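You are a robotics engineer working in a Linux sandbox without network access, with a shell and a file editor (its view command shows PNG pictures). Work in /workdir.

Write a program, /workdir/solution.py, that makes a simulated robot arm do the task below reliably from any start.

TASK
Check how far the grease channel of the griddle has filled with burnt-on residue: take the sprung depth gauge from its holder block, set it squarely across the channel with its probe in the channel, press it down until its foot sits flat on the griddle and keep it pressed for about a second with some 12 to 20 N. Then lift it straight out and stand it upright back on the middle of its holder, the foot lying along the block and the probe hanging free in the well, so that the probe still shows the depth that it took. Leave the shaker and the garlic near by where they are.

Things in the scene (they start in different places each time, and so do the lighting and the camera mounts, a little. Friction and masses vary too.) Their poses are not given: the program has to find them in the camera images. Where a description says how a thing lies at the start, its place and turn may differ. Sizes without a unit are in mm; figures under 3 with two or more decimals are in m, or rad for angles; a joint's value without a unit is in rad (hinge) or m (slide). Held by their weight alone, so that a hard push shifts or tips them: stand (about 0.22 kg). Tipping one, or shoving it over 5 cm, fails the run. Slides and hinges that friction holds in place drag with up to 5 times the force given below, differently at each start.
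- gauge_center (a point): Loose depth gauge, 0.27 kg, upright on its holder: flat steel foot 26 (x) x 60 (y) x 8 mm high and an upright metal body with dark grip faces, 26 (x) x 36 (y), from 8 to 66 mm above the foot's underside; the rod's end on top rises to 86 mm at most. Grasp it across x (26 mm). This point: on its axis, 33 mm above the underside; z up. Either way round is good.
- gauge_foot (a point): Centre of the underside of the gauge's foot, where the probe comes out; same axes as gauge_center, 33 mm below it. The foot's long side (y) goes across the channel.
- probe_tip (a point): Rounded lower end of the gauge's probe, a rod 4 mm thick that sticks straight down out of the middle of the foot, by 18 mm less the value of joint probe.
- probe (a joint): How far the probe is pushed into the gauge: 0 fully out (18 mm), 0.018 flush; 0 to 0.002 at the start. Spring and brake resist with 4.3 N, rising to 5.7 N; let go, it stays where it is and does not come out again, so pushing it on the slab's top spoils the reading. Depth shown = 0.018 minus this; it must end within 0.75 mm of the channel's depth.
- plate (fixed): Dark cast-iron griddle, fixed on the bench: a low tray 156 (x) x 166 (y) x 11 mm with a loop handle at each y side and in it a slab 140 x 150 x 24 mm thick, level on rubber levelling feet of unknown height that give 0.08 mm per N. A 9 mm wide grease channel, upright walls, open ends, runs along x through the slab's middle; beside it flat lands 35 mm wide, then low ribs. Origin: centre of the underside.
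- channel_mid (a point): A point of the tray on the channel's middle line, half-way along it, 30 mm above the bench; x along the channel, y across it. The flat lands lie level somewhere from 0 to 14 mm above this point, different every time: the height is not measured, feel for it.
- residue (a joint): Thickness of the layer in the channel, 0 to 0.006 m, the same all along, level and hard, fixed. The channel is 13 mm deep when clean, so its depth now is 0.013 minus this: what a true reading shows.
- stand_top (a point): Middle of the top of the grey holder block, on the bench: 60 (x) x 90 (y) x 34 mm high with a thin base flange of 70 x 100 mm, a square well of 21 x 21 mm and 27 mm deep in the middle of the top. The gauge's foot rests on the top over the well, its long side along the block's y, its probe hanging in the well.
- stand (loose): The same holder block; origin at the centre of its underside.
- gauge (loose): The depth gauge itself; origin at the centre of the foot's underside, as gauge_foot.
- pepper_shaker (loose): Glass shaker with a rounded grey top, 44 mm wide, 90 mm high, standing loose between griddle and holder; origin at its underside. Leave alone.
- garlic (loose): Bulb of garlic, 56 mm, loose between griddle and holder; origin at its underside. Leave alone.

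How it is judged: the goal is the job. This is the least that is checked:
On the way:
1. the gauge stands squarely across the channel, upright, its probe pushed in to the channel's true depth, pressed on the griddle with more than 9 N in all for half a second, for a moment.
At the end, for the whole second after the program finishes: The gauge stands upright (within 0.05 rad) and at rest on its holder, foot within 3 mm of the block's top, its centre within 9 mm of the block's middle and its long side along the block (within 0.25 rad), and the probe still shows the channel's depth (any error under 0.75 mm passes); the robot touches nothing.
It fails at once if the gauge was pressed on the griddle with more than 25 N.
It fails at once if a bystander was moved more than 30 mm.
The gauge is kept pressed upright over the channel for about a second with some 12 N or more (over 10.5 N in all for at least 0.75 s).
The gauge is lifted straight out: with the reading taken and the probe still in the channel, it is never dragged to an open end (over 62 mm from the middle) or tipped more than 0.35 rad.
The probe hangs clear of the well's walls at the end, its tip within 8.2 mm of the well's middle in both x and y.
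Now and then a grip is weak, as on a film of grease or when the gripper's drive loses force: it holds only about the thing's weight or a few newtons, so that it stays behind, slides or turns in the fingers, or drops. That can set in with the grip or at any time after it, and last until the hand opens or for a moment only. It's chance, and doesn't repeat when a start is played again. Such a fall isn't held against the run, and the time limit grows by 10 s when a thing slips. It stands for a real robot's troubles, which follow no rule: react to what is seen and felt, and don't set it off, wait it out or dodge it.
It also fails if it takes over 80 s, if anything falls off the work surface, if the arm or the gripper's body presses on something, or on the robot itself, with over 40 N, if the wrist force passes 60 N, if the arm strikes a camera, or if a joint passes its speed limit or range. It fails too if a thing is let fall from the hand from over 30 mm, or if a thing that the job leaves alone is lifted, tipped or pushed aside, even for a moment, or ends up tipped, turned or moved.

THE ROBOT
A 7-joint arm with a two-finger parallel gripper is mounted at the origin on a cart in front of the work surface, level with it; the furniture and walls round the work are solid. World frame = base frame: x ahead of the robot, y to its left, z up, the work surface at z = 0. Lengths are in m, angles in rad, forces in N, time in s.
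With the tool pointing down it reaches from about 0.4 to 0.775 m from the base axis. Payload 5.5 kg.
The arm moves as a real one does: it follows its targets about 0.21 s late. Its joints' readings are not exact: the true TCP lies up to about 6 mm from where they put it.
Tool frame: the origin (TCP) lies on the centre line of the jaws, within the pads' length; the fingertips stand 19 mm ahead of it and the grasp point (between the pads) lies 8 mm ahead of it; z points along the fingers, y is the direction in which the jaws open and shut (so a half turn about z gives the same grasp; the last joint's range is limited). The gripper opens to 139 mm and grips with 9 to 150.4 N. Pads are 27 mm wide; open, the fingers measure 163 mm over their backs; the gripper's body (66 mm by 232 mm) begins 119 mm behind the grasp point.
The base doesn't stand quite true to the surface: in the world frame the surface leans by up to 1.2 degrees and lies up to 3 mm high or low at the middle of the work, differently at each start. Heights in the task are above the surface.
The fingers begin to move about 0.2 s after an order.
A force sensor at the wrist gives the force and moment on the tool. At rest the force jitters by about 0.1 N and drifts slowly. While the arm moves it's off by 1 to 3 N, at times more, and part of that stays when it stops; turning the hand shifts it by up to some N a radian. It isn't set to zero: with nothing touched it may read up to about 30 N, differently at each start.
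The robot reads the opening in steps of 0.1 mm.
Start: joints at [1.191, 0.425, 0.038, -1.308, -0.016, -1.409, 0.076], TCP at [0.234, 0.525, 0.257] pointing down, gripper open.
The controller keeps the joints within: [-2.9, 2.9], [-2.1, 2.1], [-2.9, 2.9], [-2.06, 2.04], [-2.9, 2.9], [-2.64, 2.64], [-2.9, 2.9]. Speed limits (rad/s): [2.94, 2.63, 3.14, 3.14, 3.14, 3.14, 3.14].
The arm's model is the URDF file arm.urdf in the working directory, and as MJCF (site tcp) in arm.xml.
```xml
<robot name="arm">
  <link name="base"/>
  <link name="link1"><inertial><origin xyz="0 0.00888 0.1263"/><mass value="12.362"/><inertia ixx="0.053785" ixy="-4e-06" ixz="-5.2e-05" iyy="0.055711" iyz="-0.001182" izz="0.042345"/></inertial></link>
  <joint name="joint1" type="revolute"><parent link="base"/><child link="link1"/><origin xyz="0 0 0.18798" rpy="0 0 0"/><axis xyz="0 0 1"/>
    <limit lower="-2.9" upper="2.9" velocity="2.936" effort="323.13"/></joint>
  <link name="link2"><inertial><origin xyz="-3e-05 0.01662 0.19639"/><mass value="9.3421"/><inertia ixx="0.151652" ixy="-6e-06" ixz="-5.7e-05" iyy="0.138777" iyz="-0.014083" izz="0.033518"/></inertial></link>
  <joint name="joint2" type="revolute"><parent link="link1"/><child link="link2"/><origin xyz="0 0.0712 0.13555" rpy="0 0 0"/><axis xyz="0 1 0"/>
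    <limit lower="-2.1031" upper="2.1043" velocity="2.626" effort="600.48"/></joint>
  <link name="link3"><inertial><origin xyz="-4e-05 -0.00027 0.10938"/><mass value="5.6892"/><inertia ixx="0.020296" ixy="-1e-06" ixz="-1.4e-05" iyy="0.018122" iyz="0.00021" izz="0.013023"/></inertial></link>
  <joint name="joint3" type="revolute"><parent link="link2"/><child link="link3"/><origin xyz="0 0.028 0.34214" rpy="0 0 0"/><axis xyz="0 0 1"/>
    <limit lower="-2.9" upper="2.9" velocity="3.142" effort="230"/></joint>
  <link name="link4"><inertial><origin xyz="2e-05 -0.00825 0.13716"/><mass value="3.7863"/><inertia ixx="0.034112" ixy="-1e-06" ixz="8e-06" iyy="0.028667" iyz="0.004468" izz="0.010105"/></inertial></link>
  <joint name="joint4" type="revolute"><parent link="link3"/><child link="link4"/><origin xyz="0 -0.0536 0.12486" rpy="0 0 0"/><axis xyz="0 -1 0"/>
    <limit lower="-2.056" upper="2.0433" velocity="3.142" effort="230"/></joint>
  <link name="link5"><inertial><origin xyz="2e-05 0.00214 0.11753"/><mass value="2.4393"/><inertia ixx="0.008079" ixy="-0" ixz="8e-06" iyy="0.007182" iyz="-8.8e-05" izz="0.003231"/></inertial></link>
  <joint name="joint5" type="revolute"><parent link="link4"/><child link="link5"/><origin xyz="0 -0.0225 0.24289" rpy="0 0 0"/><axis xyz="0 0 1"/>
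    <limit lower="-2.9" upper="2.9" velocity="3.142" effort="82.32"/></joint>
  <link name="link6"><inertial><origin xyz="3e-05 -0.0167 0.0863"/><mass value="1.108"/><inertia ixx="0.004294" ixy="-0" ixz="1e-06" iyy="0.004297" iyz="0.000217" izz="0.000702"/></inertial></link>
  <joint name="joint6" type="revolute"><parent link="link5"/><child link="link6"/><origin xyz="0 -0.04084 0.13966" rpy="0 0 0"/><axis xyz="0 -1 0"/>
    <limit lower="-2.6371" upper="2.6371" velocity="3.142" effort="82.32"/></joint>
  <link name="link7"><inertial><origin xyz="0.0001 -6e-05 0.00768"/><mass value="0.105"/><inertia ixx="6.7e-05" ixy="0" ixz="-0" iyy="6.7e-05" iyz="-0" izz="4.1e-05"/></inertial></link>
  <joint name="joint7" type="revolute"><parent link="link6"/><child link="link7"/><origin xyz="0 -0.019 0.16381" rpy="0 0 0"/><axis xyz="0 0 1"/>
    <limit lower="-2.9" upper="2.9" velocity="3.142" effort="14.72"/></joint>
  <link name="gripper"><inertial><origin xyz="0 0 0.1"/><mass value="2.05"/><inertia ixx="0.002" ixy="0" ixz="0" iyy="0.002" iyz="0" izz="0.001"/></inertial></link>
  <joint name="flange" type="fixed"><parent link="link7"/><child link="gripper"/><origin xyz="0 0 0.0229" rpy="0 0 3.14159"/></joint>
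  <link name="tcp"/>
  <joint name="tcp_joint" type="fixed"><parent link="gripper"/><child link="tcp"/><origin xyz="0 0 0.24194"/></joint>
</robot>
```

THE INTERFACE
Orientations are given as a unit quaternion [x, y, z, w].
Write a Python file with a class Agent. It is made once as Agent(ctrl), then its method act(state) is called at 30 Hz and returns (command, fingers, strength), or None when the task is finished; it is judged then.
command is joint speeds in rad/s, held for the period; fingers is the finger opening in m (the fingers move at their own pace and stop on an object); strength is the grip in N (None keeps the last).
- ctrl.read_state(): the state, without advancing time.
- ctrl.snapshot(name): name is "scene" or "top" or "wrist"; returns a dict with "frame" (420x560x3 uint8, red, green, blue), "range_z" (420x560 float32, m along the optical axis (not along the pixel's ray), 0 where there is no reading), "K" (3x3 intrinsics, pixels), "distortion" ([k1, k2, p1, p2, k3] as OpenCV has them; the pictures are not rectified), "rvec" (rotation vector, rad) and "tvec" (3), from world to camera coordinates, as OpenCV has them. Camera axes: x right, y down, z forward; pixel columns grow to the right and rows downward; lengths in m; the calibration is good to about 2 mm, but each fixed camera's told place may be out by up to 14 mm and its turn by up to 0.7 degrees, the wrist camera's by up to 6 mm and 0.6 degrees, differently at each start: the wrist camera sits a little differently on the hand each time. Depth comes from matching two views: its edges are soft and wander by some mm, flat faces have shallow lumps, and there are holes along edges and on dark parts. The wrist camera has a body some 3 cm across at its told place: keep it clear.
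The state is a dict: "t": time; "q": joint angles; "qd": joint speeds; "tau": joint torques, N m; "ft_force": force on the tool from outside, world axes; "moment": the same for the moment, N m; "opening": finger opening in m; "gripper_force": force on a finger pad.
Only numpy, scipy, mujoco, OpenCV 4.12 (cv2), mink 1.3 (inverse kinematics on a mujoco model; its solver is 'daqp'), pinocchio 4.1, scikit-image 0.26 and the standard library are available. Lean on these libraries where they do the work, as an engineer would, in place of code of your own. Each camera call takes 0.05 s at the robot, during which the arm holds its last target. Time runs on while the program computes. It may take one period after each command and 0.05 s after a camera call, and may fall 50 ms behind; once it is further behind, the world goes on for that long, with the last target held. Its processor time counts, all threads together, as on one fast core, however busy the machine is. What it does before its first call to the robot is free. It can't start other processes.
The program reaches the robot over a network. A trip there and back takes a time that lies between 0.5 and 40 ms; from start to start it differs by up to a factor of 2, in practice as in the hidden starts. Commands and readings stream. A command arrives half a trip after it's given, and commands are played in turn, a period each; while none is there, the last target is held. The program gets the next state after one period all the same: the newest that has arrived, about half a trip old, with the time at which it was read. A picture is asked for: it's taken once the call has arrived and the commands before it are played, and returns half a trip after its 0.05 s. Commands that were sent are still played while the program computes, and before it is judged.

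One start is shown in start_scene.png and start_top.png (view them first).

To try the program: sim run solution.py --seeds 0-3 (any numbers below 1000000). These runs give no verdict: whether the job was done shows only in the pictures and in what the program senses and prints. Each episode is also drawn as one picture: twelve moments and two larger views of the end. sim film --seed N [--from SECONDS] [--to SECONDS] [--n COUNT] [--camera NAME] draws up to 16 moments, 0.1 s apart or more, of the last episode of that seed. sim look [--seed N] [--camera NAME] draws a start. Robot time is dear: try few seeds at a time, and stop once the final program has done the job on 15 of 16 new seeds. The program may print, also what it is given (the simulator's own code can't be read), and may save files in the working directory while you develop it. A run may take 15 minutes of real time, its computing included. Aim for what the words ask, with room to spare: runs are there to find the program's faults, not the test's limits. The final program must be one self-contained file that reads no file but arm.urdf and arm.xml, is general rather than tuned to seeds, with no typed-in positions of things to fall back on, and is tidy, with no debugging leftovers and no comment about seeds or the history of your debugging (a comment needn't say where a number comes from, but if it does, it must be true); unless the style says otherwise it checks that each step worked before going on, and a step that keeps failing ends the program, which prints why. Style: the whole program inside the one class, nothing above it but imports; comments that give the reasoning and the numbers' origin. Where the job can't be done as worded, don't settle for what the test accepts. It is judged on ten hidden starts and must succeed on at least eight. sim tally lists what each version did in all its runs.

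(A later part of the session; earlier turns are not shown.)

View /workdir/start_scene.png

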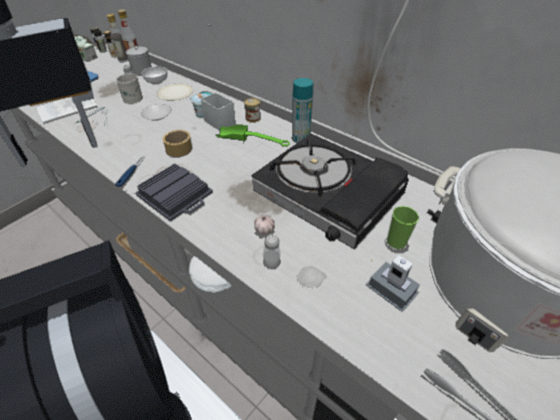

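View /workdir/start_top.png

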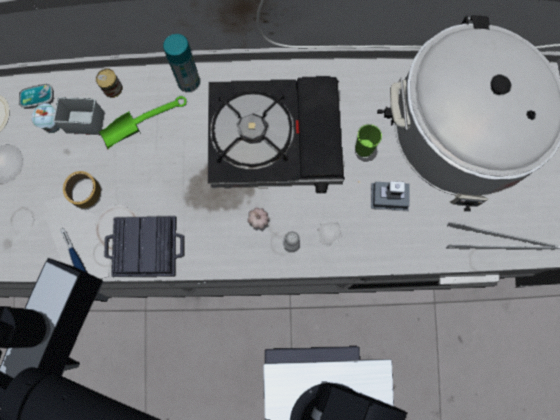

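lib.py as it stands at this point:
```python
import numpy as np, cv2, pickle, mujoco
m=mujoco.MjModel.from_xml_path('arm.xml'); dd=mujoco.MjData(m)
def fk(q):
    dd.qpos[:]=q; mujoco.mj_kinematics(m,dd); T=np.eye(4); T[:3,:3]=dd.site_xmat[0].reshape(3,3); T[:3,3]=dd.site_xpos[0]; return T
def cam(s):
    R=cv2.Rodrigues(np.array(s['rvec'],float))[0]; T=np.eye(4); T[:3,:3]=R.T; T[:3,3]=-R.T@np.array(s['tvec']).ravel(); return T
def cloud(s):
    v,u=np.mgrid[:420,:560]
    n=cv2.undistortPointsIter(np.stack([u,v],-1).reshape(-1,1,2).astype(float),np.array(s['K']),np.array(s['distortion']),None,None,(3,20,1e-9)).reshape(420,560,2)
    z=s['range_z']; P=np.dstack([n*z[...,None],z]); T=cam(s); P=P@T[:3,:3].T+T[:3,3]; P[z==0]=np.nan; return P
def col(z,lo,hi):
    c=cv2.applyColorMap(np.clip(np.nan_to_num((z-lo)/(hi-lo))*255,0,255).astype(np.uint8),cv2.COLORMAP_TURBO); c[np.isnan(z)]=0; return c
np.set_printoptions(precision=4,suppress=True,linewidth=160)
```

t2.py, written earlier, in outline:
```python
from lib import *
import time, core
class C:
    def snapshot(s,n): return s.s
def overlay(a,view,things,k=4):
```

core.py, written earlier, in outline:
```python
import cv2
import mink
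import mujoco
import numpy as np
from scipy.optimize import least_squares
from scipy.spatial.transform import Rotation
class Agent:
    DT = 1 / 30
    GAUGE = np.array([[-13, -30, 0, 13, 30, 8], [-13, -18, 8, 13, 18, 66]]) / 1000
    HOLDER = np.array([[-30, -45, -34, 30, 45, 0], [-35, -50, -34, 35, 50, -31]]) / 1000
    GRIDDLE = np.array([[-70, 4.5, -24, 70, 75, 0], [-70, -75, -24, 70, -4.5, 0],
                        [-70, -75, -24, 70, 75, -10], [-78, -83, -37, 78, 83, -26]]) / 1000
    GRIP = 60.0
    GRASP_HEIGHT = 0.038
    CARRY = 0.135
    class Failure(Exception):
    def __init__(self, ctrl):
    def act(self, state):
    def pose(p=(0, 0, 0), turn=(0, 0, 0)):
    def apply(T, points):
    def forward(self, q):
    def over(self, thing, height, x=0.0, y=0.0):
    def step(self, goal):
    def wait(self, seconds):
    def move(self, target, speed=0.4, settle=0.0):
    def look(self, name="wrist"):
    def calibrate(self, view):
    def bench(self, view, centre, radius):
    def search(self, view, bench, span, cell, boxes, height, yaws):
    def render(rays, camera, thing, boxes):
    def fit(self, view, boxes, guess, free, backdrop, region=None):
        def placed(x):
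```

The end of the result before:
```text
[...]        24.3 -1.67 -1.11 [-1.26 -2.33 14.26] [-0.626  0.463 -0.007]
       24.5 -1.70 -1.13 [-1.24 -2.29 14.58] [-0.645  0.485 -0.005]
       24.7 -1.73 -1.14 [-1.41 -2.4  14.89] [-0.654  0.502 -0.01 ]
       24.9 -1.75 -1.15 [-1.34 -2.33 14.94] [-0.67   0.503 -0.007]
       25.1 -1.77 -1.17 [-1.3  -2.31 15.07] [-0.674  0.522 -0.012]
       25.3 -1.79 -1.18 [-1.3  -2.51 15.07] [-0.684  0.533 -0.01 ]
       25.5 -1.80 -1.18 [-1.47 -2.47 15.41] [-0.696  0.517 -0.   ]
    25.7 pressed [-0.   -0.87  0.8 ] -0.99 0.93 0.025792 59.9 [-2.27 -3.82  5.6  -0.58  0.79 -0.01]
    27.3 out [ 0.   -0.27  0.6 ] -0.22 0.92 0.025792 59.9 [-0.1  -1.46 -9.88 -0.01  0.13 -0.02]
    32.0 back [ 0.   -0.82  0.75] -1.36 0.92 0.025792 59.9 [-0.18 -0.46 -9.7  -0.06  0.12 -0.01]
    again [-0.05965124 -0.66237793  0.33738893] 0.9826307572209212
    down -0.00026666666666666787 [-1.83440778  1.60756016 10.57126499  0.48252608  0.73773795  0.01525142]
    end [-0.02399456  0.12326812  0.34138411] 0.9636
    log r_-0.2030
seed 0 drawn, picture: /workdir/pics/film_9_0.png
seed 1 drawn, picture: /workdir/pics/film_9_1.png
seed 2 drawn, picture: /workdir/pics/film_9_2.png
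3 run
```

```bash
cd /workdir; cat > show.py <<'E'
from lib import *
import sys, core
from t2 import overlay
def load(n): return pickle.load(open(f'd/r_{n}.pkl','rb'))
def plot(log,t0=0,t1=99,W=1900,H=170):
    L=[l for l in log if t0<=l[0]['t']<=t1]; t=np.array([l[0]['t'] for l in L])
    ser={'F':np.array([l[0]['ft_force'] for l in L])-L[0][0]['ft_force'],'M':np.array([l[0]['moment'] for l in L])-L[0][0]['moment'],
      'z':np.array([[l[2][2,3],l[1][2,3]] for l in L]),'open':np.array([[min(l[0]['opening'],.03)] for l in L]),'gf':np.array([[l[0]['gripper_force']] for l in L])}
    ims=[]
    for k,y in ser.items():
        im=np.full((H*(2 if k=='F' else 1),W,3),255,np.uint8); h=im.shape[0]; lo,hi=y.min(),y.max()+1e-9
        X=lambda t_:((t_-t[0])/(t[-1]-t[0])*(W-1))
        for s in range(int(t[0])+1,int(t[-1])+1): cv2.line(im,(int(X(s)),0),(int(X(s)),h),(225,)*3); cv2.putText(im,str(s),(int(X(s)),h-3),0,.35,(0,0,0))
        for j in range(y.shape[1]): cv2.polylines(im,[np.c_[X(t),(hi-y[:,j])/(hi-lo)*(h-20)+5].astype(np.int32)],False,[(0,0,255),(0,160,0),(255,0,0)][j])
        cv2.putText(im,f'{k} {lo:.4f}..{hi:.4f}',(5,15),0,.5,(0,0,0)); ims.append(im)
    return np.vstack(ims)
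def views(V,t0=0,t1=99):
    a=core.Agent(None); ims=[]
    for v in V:
        if v['fits'] and t0<=v['t']<=t1:
            im=cv2.resize(overlay(a,v,[f[:2] for f in v['fits'][-2:]]),(316,316),interpolation=cv2.INTER_AREA); cv2.putText(im,'%.1f %.2f'%(v['t'],v['fits'][-1][2]),(5,15),0,.5,(0,255,255)); ims.append(im)
    while len(ims)%6: ims.append(ims[0]*0)
    return np.pad(np.vstack([np.hstack(ims[i:i+6]) for i in range(0,len(ims),6)]),((0,0),(0,4),(0,0)))
if __name__=='__main__':
    log,V=load(sys.argv[1]); r=[float(x) for x in sys.argv[2:]]
    cv2.imwrite('m.png',np.vstack([plot(log,*r),views(V,*r)]))
E
python show.py 0.6506
```

View /workdir/m.png

View /workdir/pics/film_9_1.png

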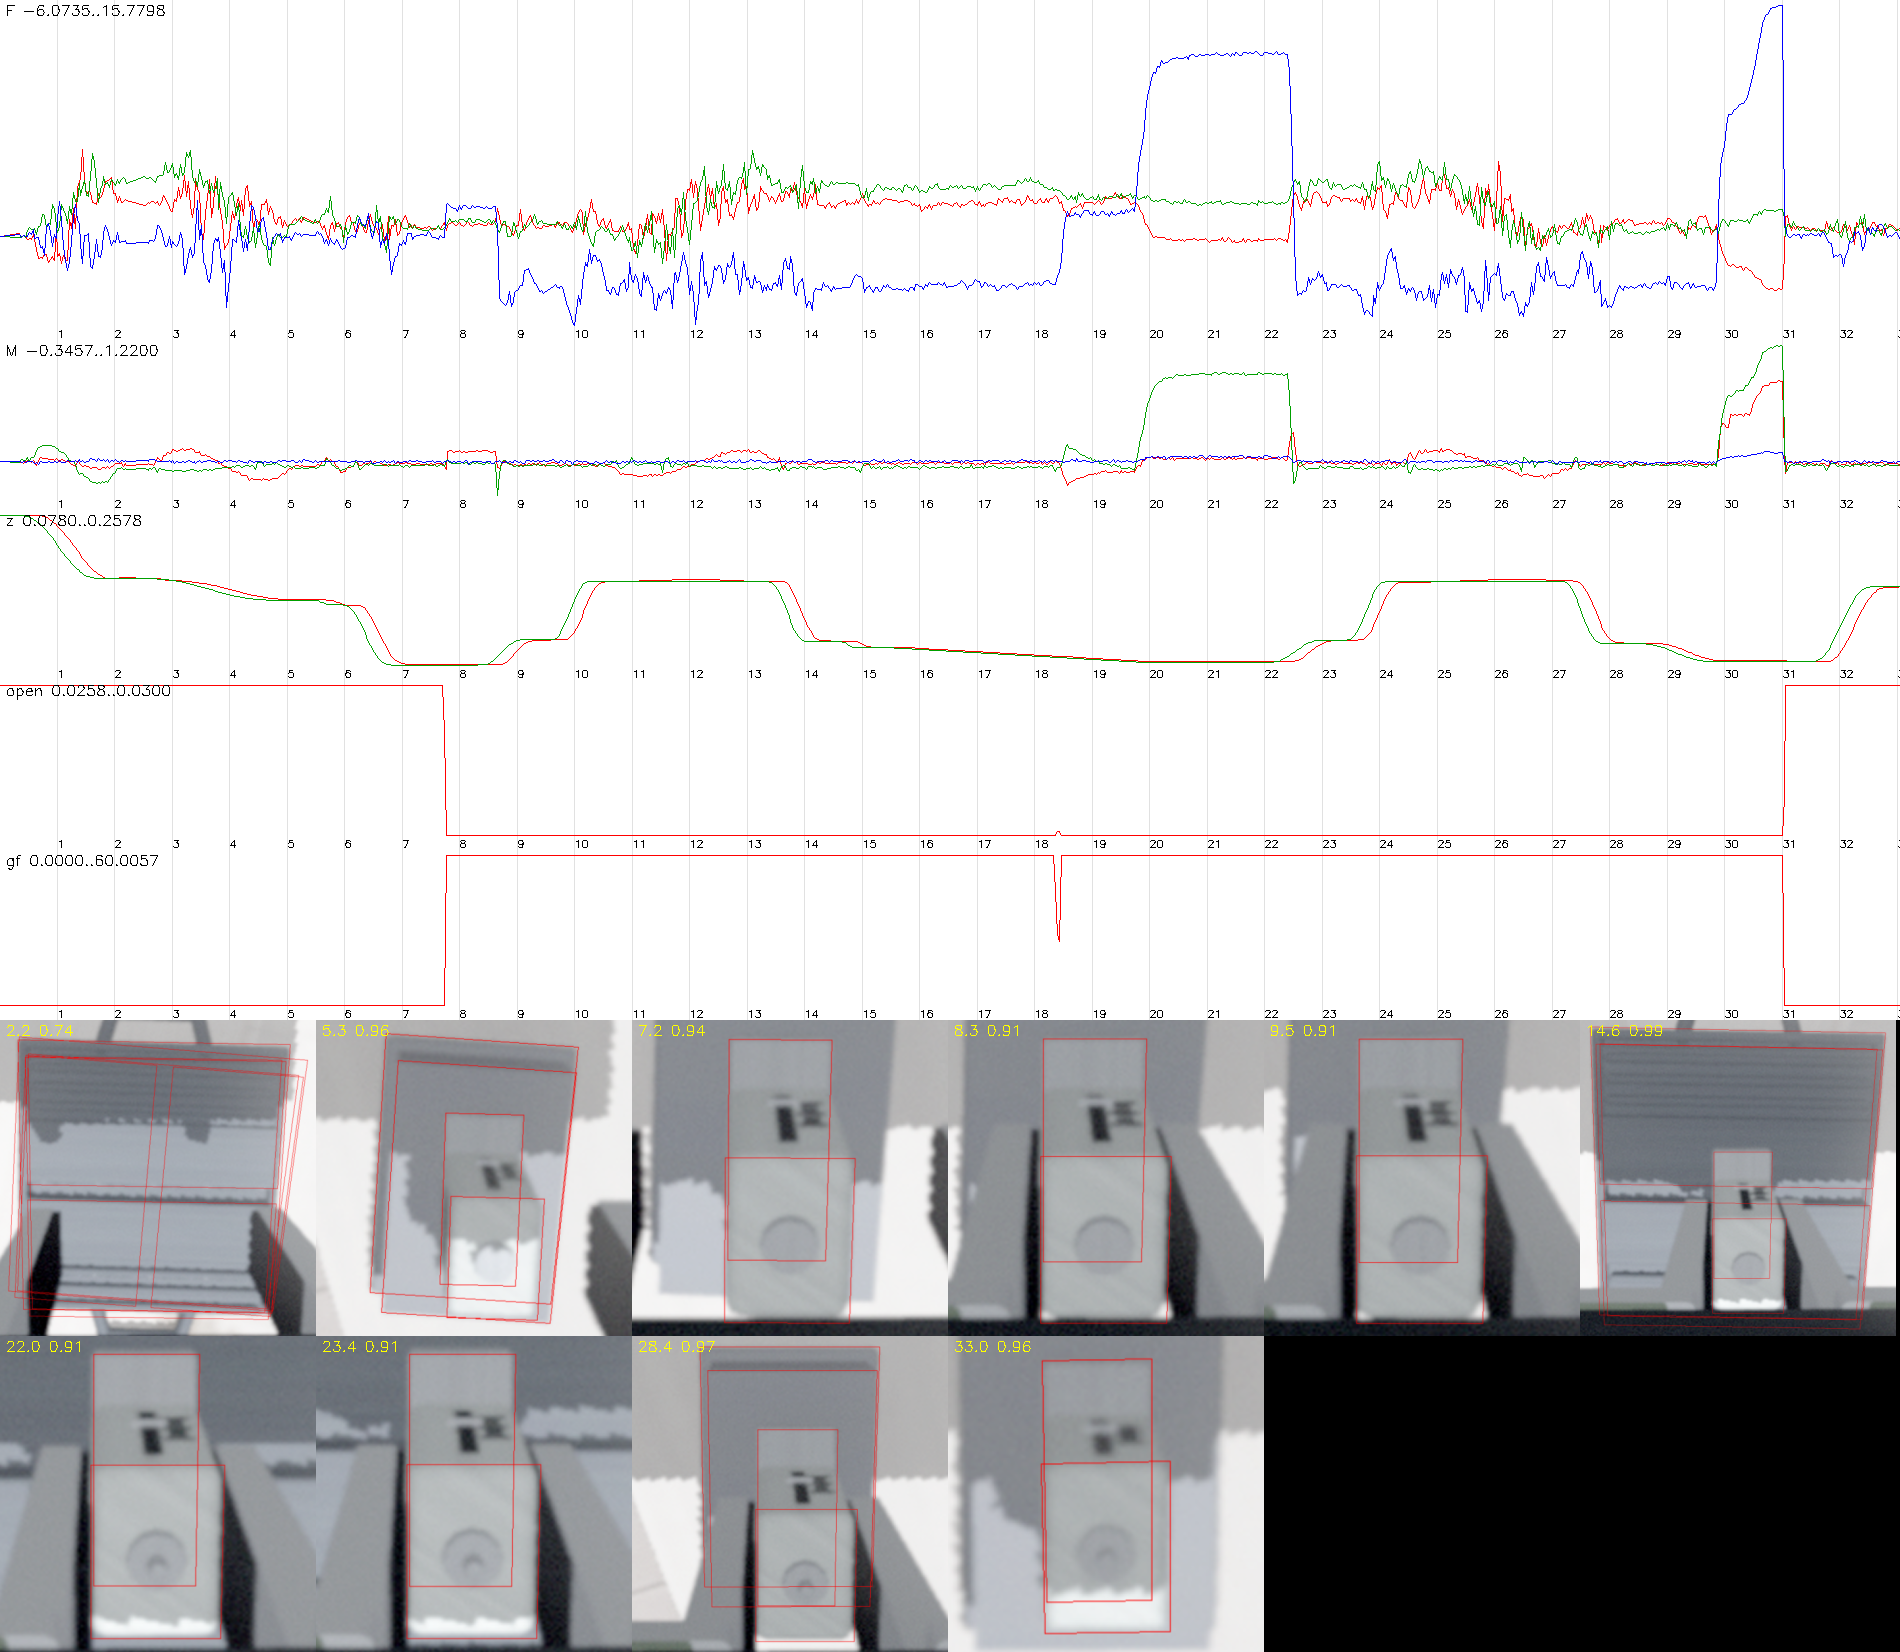

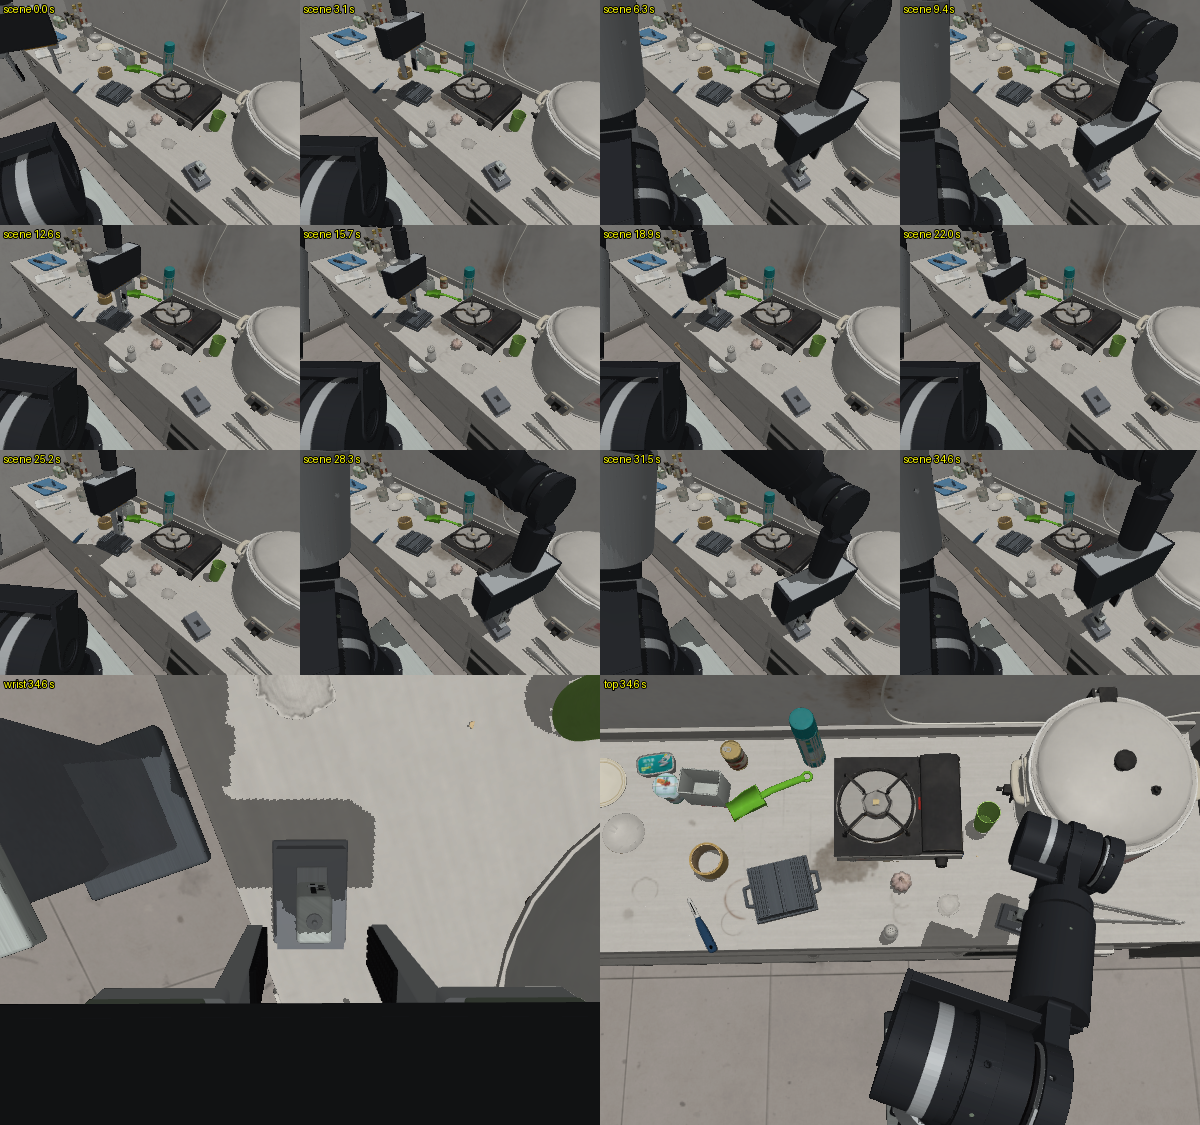

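```bash
cd /workdir; cat > t3.py <<'E'
from lib import *
import core
from t2 import C
for n in ('2.6826','0.6506','-0.2030'):
    log,V=pickle.load(open(f'd/r_{n}.pkl','rb')); c=C(); a=core.Agent(c); c.s=V[0]['shot']; v=a.look('top'); b=a.bench(v,(.58,.1),.5)
    P0=v['points']
    for B,h,y in ((a.GRIDDLE,.037,np.arange(-45,45,10)),(np.r_[a.HOLDER,a.GAUGE],.034,np.arange(-90,90,15))):
        v['points']=P0
        for i in range(3):
            T=a.search(v,b,(.26,.6),.005,B,h,np.radians(y)); print('   ',T[:2,3]); v['points']=v['points'][np.hypot(*(v['points'][:,:2]-T[:2,3]).T)>.08]
P=np.r_[P0,cloud(pickle.load(open('d/e0_2.pkl','rb'))['scene']).reshape(-1,3)]; P=P[np.isfinite(P[:,0])]
P=P[np.argsort(P[:,2])]; H=np.full((600,1400),np.nan); i=((.9-P[:,0])*1000).astype(int); j=((.8-P[:,1])*1000).astype(int); k=(i>=0)&(i<598)&(j>=0)&(j<1398)
for di in range(3):
  for dj in range(3): H[i[k]+di,j[k]+dj]=np.fmax(H[i[k]+di,j[k]+dj],P[k,2])
im=col(H,0,.3); im[::100]=255; im[:,::100]=255; cv2.imwrite('m.png',im)
E
python t3.py
```

View /workdir/m.png

```text
search 0.006615206
    [0.5976 0.402 ]
search 0.021981057
    [0.8126 0.547 ]
search 0.022091221
    [0.6626 0.397 ]
search 0.0107769035
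    [ 0.5226 -0.0979]
search 0.01947021
    [0.4276 0.1371]
search 0.020507516
    [0.7976 0.607 ]
search 0.0063990387
    [0.5182 0.4522]
search 0.021093136
    [0.6032 0.6772]
search 0.021927917
    [0.5782 0.4722]
search 0.012249909
    [ 0.4181 -0.1777]
search 0.018560834
    [0.3882 0.1622]
search 0.022212645
    [0.7731 0.6423]
search 0.0060013286
    [0.5121 0.4418]
search 0.02125913
    [0.6271 0.6717]
search 0.021546673
    [0.5271 0.5068]
search 0.010465531
    [ 0.5422 -0.1281]
search 0.017891966
    [0.5272 0.1319]
search 0.021831335
    [0.8071 0.6068]
```

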